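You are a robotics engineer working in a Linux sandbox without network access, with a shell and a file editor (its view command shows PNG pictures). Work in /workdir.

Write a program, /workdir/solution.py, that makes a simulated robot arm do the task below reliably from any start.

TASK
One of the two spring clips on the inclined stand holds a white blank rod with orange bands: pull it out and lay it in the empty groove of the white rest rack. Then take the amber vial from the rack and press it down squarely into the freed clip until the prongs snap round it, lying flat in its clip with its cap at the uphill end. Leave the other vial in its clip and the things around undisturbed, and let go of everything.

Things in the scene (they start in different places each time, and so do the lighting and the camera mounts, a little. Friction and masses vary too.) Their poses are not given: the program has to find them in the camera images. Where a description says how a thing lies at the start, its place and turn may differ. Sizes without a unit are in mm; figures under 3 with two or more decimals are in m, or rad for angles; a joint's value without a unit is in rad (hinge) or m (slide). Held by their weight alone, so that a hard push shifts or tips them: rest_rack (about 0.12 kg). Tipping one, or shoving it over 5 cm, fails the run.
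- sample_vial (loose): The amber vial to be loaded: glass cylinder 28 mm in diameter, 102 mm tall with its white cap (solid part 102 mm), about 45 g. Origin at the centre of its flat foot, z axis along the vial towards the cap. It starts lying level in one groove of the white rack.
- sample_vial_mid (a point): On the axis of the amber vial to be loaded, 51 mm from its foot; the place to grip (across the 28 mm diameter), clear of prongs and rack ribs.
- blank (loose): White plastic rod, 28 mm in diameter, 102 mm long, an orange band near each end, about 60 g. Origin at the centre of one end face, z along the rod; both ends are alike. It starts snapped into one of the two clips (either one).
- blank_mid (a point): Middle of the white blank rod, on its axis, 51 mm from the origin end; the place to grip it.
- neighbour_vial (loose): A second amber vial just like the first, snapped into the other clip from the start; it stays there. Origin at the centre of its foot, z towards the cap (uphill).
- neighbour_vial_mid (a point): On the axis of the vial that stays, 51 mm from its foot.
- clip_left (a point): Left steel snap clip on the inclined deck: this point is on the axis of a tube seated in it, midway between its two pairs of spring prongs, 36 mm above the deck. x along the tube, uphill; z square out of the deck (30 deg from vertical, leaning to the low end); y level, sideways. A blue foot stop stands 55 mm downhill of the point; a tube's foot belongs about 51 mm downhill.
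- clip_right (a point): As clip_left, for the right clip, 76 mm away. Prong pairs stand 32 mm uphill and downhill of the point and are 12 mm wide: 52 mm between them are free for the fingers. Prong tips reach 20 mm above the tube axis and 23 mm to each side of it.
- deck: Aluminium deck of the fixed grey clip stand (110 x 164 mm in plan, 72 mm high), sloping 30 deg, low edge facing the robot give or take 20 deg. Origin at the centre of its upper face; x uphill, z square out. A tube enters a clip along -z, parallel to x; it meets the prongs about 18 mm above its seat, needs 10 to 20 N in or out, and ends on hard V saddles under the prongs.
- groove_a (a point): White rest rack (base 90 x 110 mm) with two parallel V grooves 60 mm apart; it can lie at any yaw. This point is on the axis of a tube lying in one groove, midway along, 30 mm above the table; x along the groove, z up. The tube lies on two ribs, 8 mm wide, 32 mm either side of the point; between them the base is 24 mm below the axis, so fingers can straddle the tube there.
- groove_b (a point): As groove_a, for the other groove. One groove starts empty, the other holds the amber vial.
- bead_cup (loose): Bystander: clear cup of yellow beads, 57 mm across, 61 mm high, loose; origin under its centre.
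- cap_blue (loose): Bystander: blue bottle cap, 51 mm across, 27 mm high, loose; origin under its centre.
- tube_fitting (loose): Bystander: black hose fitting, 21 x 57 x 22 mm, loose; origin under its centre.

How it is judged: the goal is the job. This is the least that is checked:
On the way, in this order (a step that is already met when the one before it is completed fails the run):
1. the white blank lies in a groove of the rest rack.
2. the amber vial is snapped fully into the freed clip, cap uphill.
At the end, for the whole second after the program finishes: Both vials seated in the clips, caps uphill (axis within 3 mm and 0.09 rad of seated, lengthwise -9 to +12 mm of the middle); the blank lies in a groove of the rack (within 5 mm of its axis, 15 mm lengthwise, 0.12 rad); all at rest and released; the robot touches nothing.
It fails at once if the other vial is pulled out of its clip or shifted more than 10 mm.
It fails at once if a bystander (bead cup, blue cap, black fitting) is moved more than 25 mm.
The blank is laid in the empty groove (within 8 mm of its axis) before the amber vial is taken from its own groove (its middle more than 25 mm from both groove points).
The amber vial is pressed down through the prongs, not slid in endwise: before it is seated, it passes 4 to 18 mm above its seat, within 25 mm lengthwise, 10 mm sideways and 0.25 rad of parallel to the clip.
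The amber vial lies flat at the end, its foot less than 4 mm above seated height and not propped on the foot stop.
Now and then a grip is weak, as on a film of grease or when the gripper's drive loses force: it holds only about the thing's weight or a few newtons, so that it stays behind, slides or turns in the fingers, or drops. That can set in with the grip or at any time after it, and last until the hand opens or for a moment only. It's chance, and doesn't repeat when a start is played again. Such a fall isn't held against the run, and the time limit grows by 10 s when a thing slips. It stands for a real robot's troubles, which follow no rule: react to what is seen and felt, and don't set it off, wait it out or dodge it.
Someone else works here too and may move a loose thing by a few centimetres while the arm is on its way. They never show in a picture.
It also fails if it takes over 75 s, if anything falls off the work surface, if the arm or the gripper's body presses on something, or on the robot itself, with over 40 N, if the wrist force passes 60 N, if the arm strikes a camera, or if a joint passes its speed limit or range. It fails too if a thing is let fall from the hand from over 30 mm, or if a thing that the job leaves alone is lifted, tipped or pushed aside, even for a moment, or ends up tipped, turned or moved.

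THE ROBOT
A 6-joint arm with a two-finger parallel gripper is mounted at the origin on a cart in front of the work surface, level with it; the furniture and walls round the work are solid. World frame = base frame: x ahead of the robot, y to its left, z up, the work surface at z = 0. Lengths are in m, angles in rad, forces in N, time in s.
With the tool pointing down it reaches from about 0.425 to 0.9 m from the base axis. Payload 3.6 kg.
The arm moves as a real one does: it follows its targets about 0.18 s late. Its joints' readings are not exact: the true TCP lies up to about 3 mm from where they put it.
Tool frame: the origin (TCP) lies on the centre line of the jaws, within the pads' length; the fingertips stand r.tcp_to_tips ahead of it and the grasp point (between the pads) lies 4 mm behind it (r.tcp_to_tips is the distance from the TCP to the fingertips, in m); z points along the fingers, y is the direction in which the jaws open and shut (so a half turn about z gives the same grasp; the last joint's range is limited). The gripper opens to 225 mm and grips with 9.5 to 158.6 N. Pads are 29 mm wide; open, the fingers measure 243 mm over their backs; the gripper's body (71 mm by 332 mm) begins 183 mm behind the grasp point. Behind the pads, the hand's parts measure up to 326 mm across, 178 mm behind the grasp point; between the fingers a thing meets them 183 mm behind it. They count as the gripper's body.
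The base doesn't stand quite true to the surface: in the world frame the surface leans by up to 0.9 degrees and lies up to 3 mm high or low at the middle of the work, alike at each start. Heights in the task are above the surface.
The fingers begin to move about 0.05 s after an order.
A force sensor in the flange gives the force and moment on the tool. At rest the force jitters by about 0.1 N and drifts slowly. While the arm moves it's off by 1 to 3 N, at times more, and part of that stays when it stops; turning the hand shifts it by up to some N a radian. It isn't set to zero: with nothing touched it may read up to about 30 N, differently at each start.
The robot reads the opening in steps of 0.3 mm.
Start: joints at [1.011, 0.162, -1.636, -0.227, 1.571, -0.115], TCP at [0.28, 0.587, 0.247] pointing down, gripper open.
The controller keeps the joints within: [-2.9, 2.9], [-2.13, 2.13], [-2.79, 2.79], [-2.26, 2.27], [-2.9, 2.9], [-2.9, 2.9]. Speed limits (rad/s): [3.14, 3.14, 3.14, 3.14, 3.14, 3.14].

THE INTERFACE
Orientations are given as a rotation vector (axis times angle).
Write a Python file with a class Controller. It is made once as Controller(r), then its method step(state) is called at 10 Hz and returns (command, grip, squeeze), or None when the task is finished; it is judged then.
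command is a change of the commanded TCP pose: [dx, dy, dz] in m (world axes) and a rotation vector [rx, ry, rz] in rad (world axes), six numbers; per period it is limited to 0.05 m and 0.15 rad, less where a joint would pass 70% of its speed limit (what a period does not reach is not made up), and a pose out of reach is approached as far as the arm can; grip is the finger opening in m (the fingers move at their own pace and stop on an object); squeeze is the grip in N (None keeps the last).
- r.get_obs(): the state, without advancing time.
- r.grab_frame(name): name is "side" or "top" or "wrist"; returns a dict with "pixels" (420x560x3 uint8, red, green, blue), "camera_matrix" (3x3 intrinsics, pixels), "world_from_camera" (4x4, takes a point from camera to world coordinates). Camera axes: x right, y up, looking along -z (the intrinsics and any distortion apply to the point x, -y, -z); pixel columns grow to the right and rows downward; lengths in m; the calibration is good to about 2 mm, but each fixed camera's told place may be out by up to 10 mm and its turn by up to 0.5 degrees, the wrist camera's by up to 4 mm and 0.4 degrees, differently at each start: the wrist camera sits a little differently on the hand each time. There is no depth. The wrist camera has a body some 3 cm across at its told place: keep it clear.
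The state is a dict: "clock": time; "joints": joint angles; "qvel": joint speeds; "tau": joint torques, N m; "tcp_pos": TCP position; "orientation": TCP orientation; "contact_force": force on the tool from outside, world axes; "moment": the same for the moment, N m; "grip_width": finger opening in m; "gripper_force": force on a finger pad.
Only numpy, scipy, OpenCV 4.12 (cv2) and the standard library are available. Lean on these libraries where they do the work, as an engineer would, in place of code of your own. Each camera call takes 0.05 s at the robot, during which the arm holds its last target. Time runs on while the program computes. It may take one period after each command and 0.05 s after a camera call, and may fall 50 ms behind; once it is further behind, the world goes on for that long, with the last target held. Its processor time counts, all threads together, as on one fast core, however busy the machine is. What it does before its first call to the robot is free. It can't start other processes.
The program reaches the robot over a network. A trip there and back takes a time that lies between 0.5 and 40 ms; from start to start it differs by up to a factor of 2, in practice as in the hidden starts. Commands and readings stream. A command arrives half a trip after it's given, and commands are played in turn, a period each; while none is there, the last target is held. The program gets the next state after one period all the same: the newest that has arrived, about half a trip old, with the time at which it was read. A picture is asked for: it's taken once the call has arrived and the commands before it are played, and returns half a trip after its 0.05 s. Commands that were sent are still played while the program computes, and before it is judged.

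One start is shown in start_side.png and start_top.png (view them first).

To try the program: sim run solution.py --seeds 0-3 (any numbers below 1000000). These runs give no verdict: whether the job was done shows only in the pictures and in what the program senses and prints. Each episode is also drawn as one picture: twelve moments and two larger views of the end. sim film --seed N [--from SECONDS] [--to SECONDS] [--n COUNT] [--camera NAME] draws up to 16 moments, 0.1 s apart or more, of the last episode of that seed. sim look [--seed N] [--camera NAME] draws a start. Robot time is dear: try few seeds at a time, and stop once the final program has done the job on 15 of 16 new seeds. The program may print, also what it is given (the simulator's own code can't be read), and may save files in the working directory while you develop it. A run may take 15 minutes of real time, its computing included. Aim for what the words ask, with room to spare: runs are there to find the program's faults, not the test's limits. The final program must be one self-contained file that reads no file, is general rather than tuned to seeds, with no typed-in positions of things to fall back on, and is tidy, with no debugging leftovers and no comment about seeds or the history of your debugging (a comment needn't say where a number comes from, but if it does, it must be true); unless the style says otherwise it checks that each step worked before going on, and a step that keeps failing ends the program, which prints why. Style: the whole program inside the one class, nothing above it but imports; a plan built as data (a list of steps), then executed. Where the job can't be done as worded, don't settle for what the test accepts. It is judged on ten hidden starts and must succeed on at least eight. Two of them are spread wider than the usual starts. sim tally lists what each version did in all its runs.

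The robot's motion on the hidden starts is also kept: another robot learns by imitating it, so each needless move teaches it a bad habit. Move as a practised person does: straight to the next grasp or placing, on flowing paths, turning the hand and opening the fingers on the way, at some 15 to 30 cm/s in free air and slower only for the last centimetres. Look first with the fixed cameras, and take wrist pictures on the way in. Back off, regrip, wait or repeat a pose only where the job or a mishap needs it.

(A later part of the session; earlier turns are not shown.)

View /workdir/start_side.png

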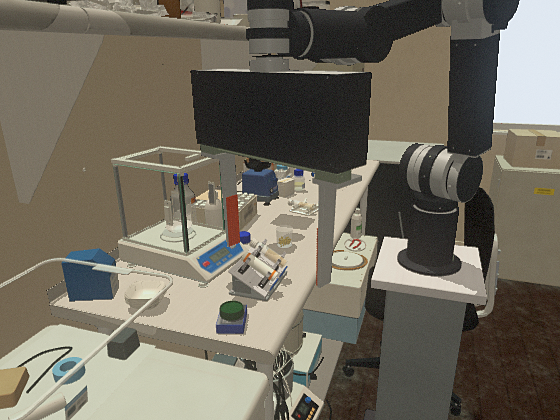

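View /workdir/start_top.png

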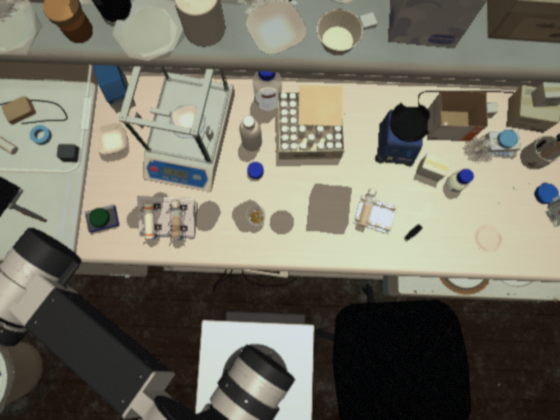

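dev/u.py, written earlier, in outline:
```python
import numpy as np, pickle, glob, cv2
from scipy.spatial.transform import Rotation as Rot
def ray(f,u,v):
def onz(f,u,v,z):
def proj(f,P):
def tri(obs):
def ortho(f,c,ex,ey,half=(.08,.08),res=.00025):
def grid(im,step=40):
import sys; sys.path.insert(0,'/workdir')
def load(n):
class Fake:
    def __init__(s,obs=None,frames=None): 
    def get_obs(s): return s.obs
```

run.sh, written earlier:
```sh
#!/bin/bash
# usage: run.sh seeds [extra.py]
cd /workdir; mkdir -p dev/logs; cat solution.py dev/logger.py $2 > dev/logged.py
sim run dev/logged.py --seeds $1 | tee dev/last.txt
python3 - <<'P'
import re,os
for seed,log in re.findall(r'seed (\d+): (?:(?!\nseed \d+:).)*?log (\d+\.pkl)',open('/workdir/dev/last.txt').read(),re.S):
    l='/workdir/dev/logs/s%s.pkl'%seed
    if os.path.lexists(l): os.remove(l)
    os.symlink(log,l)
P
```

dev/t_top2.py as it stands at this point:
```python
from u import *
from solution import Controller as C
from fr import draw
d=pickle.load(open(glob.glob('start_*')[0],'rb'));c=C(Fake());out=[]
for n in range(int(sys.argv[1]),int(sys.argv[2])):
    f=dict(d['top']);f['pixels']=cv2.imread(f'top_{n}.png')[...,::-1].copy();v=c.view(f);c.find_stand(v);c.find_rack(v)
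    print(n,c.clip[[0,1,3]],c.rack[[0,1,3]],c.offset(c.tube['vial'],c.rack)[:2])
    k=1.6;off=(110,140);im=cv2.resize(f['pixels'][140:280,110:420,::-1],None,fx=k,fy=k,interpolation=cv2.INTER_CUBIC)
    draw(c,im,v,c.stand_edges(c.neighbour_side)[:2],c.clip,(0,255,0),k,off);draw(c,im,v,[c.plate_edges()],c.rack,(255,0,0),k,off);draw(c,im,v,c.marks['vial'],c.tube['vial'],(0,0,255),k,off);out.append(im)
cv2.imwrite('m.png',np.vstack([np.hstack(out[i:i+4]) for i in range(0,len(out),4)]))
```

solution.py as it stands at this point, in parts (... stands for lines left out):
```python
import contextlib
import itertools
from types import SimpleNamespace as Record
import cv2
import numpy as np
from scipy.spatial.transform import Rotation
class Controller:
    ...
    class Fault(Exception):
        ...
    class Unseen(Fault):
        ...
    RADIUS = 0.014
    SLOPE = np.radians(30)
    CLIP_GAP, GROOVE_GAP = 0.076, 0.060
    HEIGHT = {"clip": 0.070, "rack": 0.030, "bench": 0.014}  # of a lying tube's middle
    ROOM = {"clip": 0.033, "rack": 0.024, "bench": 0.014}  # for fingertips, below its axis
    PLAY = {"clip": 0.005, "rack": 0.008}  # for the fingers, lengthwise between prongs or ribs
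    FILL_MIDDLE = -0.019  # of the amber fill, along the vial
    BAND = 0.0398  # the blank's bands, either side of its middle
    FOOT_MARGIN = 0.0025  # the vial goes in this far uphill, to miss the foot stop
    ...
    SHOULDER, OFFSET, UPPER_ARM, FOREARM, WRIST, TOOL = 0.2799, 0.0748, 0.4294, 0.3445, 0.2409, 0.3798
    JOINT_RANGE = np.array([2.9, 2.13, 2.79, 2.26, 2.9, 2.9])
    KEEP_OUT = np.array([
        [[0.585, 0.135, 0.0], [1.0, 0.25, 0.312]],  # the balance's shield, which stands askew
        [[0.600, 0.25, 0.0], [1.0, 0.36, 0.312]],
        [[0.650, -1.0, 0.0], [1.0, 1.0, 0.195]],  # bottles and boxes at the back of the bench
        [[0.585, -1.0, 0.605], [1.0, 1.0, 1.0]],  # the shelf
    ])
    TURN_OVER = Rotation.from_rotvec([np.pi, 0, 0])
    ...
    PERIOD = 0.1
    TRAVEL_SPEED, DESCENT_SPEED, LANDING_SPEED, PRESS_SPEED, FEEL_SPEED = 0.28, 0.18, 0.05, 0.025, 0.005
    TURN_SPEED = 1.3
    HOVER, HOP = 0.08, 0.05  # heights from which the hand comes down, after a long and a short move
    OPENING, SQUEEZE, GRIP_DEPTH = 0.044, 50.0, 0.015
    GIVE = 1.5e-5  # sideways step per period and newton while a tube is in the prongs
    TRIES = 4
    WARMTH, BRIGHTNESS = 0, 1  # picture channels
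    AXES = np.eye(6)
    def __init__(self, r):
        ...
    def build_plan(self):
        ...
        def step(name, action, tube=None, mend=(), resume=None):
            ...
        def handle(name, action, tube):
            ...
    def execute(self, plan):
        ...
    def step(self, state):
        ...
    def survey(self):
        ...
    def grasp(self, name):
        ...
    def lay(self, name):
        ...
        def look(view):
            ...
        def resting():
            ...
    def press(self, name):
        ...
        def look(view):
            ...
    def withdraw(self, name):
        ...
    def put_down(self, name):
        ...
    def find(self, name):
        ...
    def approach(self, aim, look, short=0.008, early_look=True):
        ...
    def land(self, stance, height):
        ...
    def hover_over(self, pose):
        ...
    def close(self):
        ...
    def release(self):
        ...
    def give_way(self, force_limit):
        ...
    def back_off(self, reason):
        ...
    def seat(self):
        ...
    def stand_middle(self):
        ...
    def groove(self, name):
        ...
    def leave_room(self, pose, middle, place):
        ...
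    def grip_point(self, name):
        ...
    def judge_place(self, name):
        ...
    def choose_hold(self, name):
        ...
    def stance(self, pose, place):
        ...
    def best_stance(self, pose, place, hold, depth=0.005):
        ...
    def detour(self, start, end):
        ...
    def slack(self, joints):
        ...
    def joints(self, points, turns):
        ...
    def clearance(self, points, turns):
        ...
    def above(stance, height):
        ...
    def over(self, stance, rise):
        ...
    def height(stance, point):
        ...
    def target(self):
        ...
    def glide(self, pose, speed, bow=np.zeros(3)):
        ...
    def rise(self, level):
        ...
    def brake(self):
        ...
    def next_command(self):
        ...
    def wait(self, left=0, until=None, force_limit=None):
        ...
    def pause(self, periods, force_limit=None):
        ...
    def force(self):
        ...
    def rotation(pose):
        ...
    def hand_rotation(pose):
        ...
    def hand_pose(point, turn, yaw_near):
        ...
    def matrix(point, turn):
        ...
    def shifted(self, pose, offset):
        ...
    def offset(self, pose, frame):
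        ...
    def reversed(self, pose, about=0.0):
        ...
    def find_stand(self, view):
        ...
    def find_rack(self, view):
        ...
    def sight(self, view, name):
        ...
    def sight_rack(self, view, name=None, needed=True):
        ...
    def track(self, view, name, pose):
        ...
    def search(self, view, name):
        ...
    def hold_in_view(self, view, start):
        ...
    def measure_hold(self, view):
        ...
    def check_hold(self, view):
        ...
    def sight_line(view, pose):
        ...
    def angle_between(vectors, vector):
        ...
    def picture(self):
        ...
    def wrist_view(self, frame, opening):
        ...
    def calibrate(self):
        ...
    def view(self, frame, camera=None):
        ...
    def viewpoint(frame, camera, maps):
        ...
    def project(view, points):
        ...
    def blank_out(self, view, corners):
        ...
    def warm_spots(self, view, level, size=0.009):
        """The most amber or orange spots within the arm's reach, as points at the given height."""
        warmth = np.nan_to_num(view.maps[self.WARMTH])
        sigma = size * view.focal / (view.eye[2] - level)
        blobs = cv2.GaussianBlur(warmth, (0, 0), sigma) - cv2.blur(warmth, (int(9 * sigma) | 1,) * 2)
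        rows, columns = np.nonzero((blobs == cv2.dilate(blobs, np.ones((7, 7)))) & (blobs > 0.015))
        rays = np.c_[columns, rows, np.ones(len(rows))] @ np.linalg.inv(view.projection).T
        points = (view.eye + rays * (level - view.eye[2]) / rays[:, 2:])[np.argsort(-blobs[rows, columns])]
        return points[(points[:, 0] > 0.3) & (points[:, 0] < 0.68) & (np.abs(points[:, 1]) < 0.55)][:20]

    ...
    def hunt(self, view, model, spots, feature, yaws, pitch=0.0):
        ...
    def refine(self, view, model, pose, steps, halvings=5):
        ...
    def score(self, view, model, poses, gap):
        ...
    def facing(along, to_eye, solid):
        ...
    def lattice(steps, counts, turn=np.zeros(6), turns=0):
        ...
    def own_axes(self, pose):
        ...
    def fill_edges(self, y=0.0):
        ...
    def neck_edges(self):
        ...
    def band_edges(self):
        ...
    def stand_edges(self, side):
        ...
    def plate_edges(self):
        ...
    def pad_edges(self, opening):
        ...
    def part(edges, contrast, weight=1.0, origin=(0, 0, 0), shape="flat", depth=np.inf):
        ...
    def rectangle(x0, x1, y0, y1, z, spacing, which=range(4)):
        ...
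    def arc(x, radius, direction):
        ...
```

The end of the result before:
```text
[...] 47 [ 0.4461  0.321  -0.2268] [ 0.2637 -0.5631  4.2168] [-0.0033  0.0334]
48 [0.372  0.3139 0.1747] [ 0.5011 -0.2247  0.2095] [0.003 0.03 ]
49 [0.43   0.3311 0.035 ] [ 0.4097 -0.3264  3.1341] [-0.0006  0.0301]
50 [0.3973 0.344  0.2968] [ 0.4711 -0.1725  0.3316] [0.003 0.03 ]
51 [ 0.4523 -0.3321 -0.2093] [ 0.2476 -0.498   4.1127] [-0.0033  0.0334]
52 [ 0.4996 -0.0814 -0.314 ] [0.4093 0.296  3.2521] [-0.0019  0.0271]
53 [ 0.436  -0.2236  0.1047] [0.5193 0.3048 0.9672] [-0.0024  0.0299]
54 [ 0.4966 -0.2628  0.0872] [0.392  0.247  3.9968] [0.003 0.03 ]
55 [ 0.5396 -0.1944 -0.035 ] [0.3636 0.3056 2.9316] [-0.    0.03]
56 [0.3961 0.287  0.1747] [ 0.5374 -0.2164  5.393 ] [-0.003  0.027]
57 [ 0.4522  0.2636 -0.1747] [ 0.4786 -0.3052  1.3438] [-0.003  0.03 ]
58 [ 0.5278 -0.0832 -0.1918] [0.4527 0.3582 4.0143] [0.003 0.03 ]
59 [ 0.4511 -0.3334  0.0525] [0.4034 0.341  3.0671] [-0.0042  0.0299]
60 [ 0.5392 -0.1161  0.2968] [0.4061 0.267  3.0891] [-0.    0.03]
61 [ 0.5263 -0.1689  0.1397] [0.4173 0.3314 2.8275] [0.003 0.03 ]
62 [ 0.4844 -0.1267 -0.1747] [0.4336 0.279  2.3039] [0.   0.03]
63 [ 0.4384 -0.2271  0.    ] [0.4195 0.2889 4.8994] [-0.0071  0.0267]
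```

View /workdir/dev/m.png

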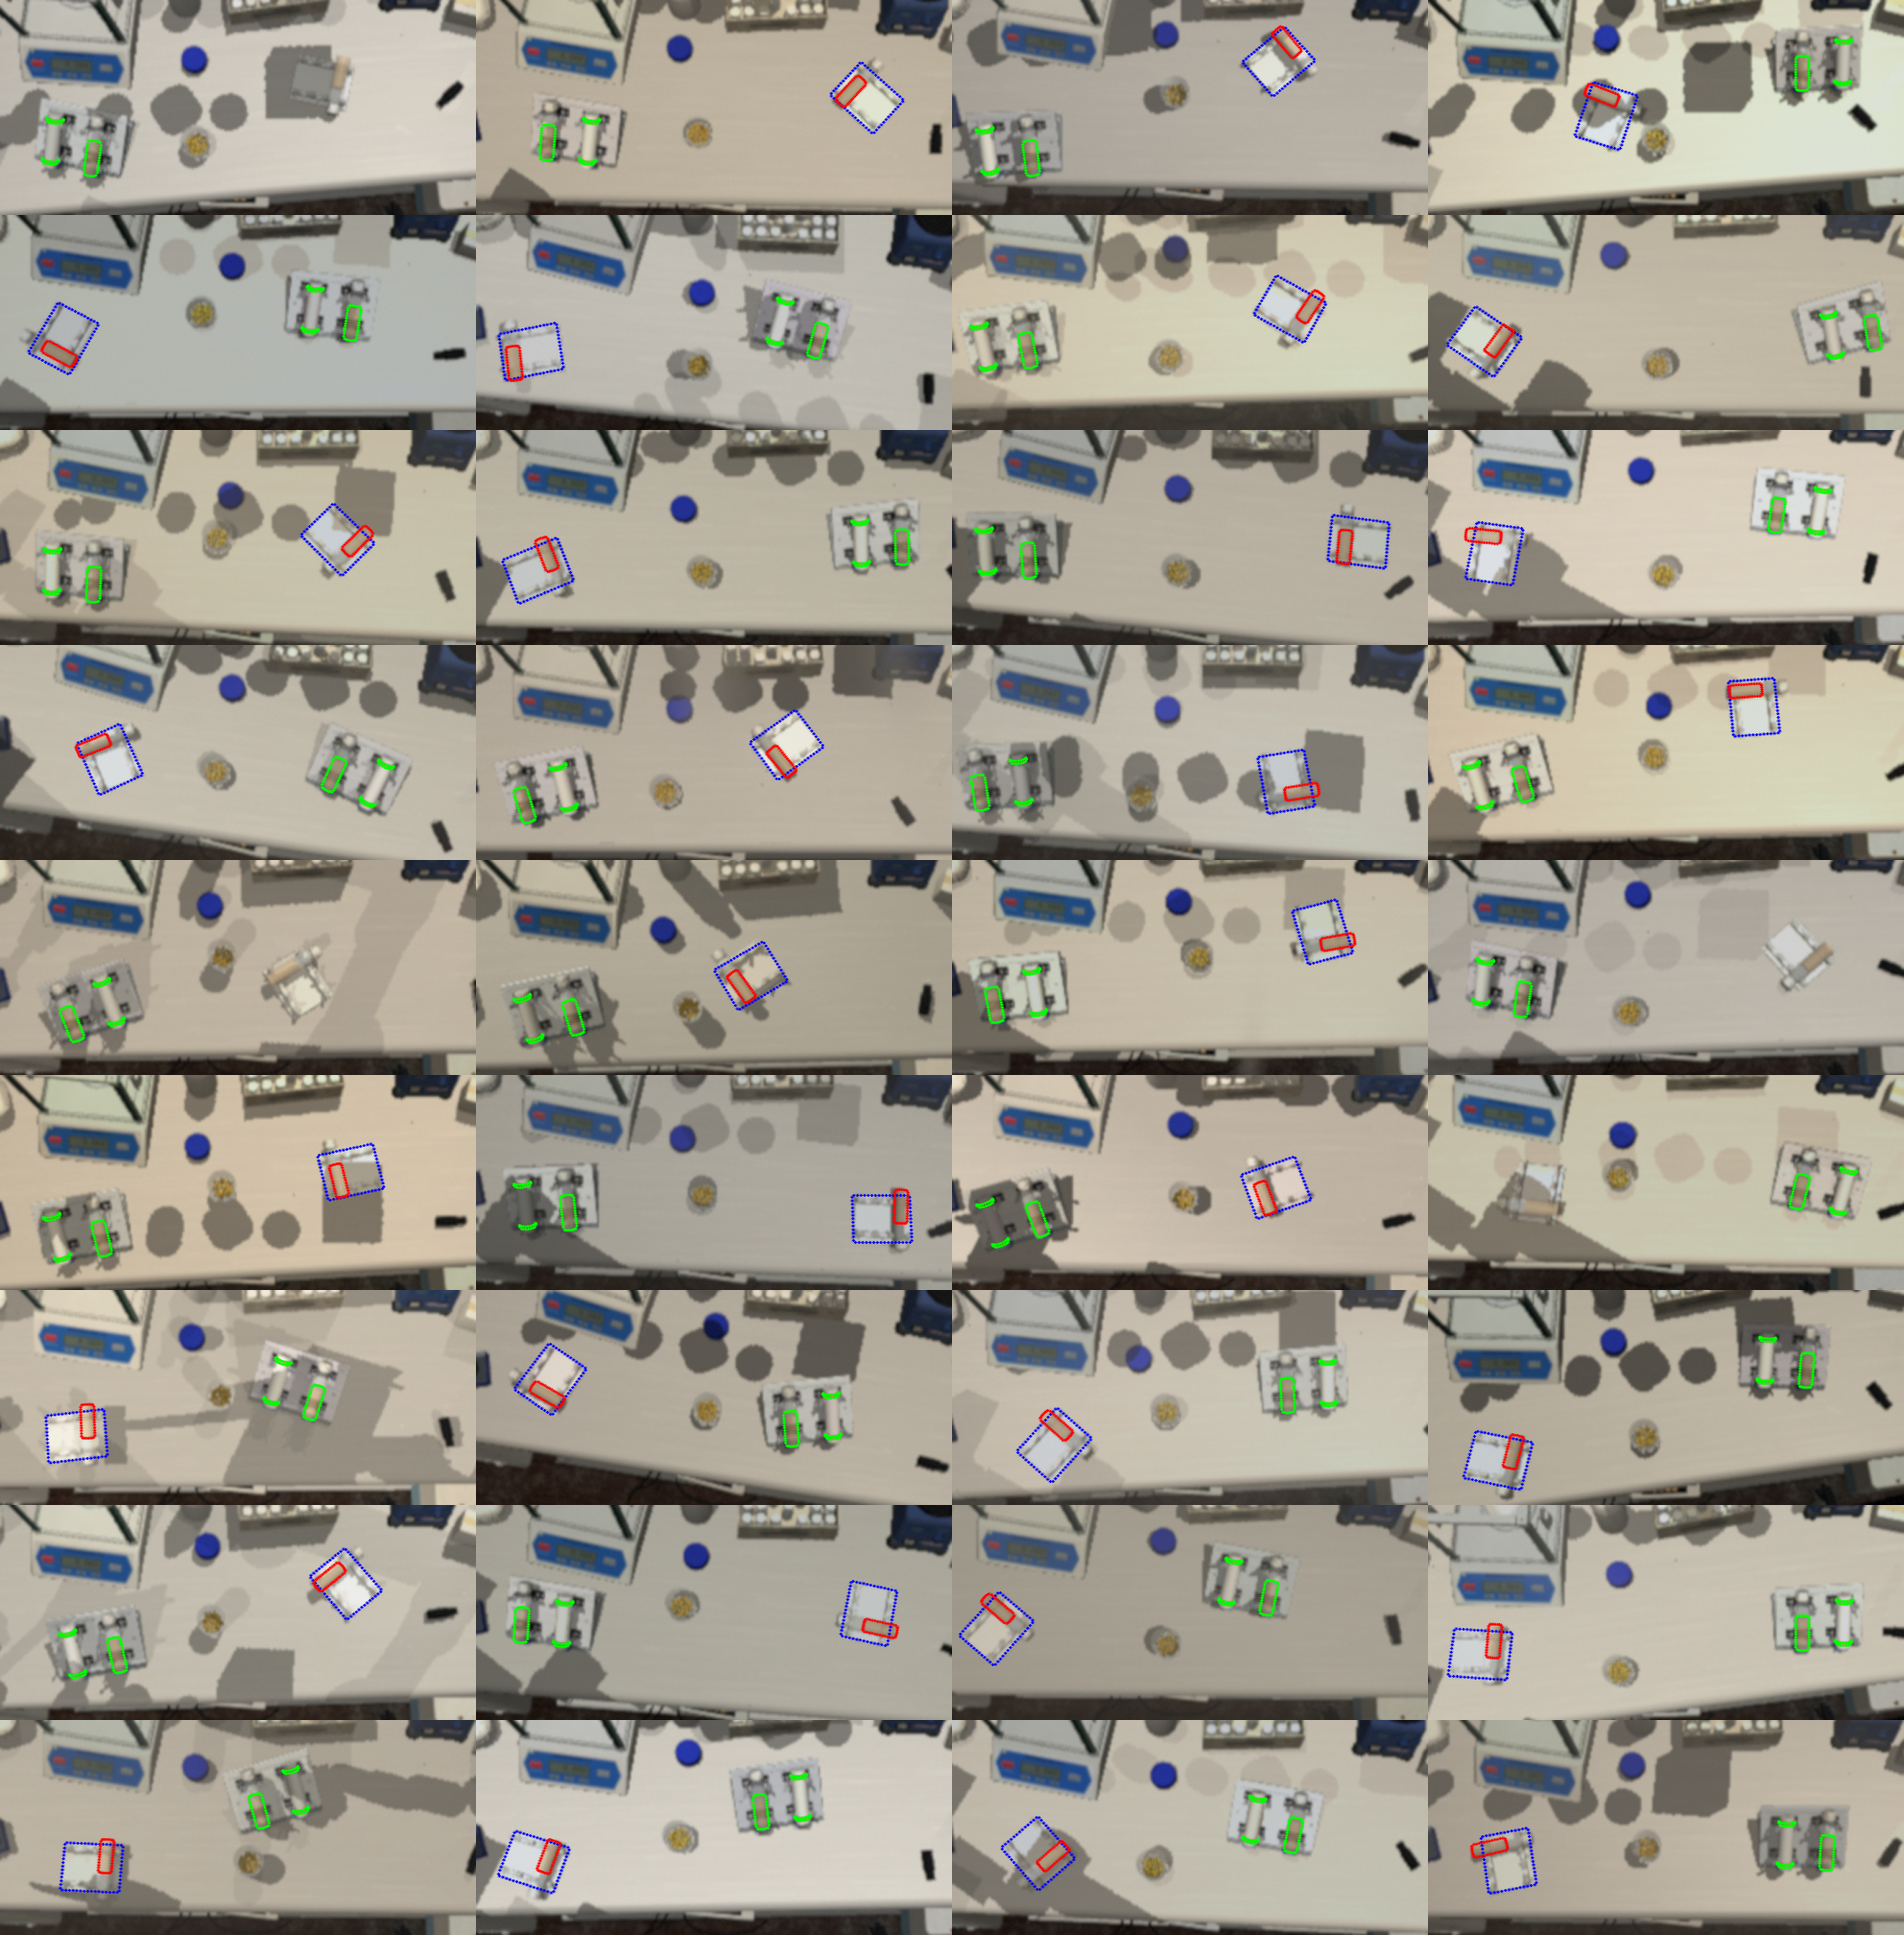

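```bash
cd /workdir; sed -i 's/(points\[:, 0\] > 0.3) /(points[:, 0] > 0.33) /' solution.py; cd dev; cat > t_top3.py <<'E'
from u import *
from solution import Controller as C
import itertools
d=pickle.load(open(glob.glob('start_*')[0],'rb'));c=C(Fake());out=[]
for n in range(64):
    f=dict(d['top']);f['pixels']=cv2.imread(f'top_{n}.png')[...,::-1].copy();v=c.view(f);c.find_stand(v);c.find_rack(v)
    vial=c.tube['vial'];r=[]
    for pose, side in itertools.product((vial, c.reversed(vial, c.FILL_MIDDLE)), (c.free_side, -c.free_side)):
        rack = c.shifted(pose, [0, side * c.GROOVE_GAP / 2, 0])
        racks = rack + c.lattice(c.own_axes(rack)[:2] * 0.003, (3, 1), c.AXES[3] * 0.04, 2)
        r.append((c.score(v, [c.plate_edges()], racks, 0.0035).max(),c.score(v,[c.neck_edges()],pose[None],.0035)[0]))
    r=np.array(r);out.append((n,r[0,0]-r[1:,0].max(),r[0,1]-r[2,1],(r[0]@[1,.3])-(r[1:]@[1,.3]).max(),c.rack[0]))
out=np.array(out);print(out[np.argsort(out[:,1])][:10]);print(out[np.argsort(out[:,2])][:6]);print(out[:,4].min())
E
python3 t_top3.py; cd ..; time dev/run.sh 1-3
```

```text
[[32.      0.0882  0.3463  0.0882  0.4528]
 [45.      0.0897 -0.1575  0.0425  0.4655]
 [13.      0.0974  0.2024  0.1582  0.4852]
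 [27.      0.1123  0.6103  0.1123  0.4768]
 [62.      0.1148  0.3991  0.1148  0.4336]
 [44.      0.1201  0.3094  0.2129  0.4507]
 [ 6.      0.1362  0.113   0.1362  0.5587]
 [50.      0.1385  0.2979  0.1385  0.4711]
 [ 7.      0.1471  0.4689  0.1471  0.4201]
 [25.      0.161   0.424   0.161   0.5502]]
[[45.      0.0897 -0.1575  0.0425  0.4655]
 [30.      0.2755 -0.1042  0.2443  0.572 ]
 [18.      0.2091  0.0049  0.2091  0.4395]
 [59.      0.2899  0.1067  0.322   0.4034]
 [ 6.      0.1362  0.113   0.1362  0.5587]
 [33.      0.2498  0.1627  0.2986  0.4277]]
0.3636049504840562
seed 1: ran (56.3 s, 1.07 s of it while the program computed)
  peaks (forces smoothed over 0.04 s; joint_speed as a share of its limit): {'wrist_N': 48.3, 'joint_speed': 0.36}
  printed:
    log 1799220607113.pkl
    18.1 s: could not press the vial into the clip: the hand met something
    30.4 s: could not press the vial into the clip: the hand met something
    42.7 s: could not press the vial into the clip: the hand met something
    55.0 s: could not press the vial into the clip: the hand met something
    Giving up: failed 4 times to press the vial into the clip.
seed 2: ran (19.06 s, 0.93 s of it while the program computed)
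  peaks (forces smoothed over 0.04 s; joint_speed as a share of its limit): {'wrist_N': 35.12, 'joint_speed': 0.33}
  printed:
    log 1799220607143.pkl
    Done: the blank lies in the rack and the vial is seated in the clip.
seed 3: ran (32.17 s, 0.53 s of it while the program computed)
  peaks (forces smoothed over 0.04 s; joint_speed as a share of its limit): {'wrist_N': 55.84, 'joint_speed': 0.49}
  printed:
    log 1799220607178.pkl
    17.5 s: could not press the vial into the clip: the hand met something
    Done: the blank lies in the rack and the vial is seated in the clip.
seed 1 drawn, picture: /workdir/pics/film_6_1.png
seed 2 drawn, picture: /workdir/pics/film_6_2.png
seed 3 drawn, picture: /workdir/pics/film_6_3.png
3 run

real	4m2.696s
user	0m0.091s
sys	0m0.081s
```

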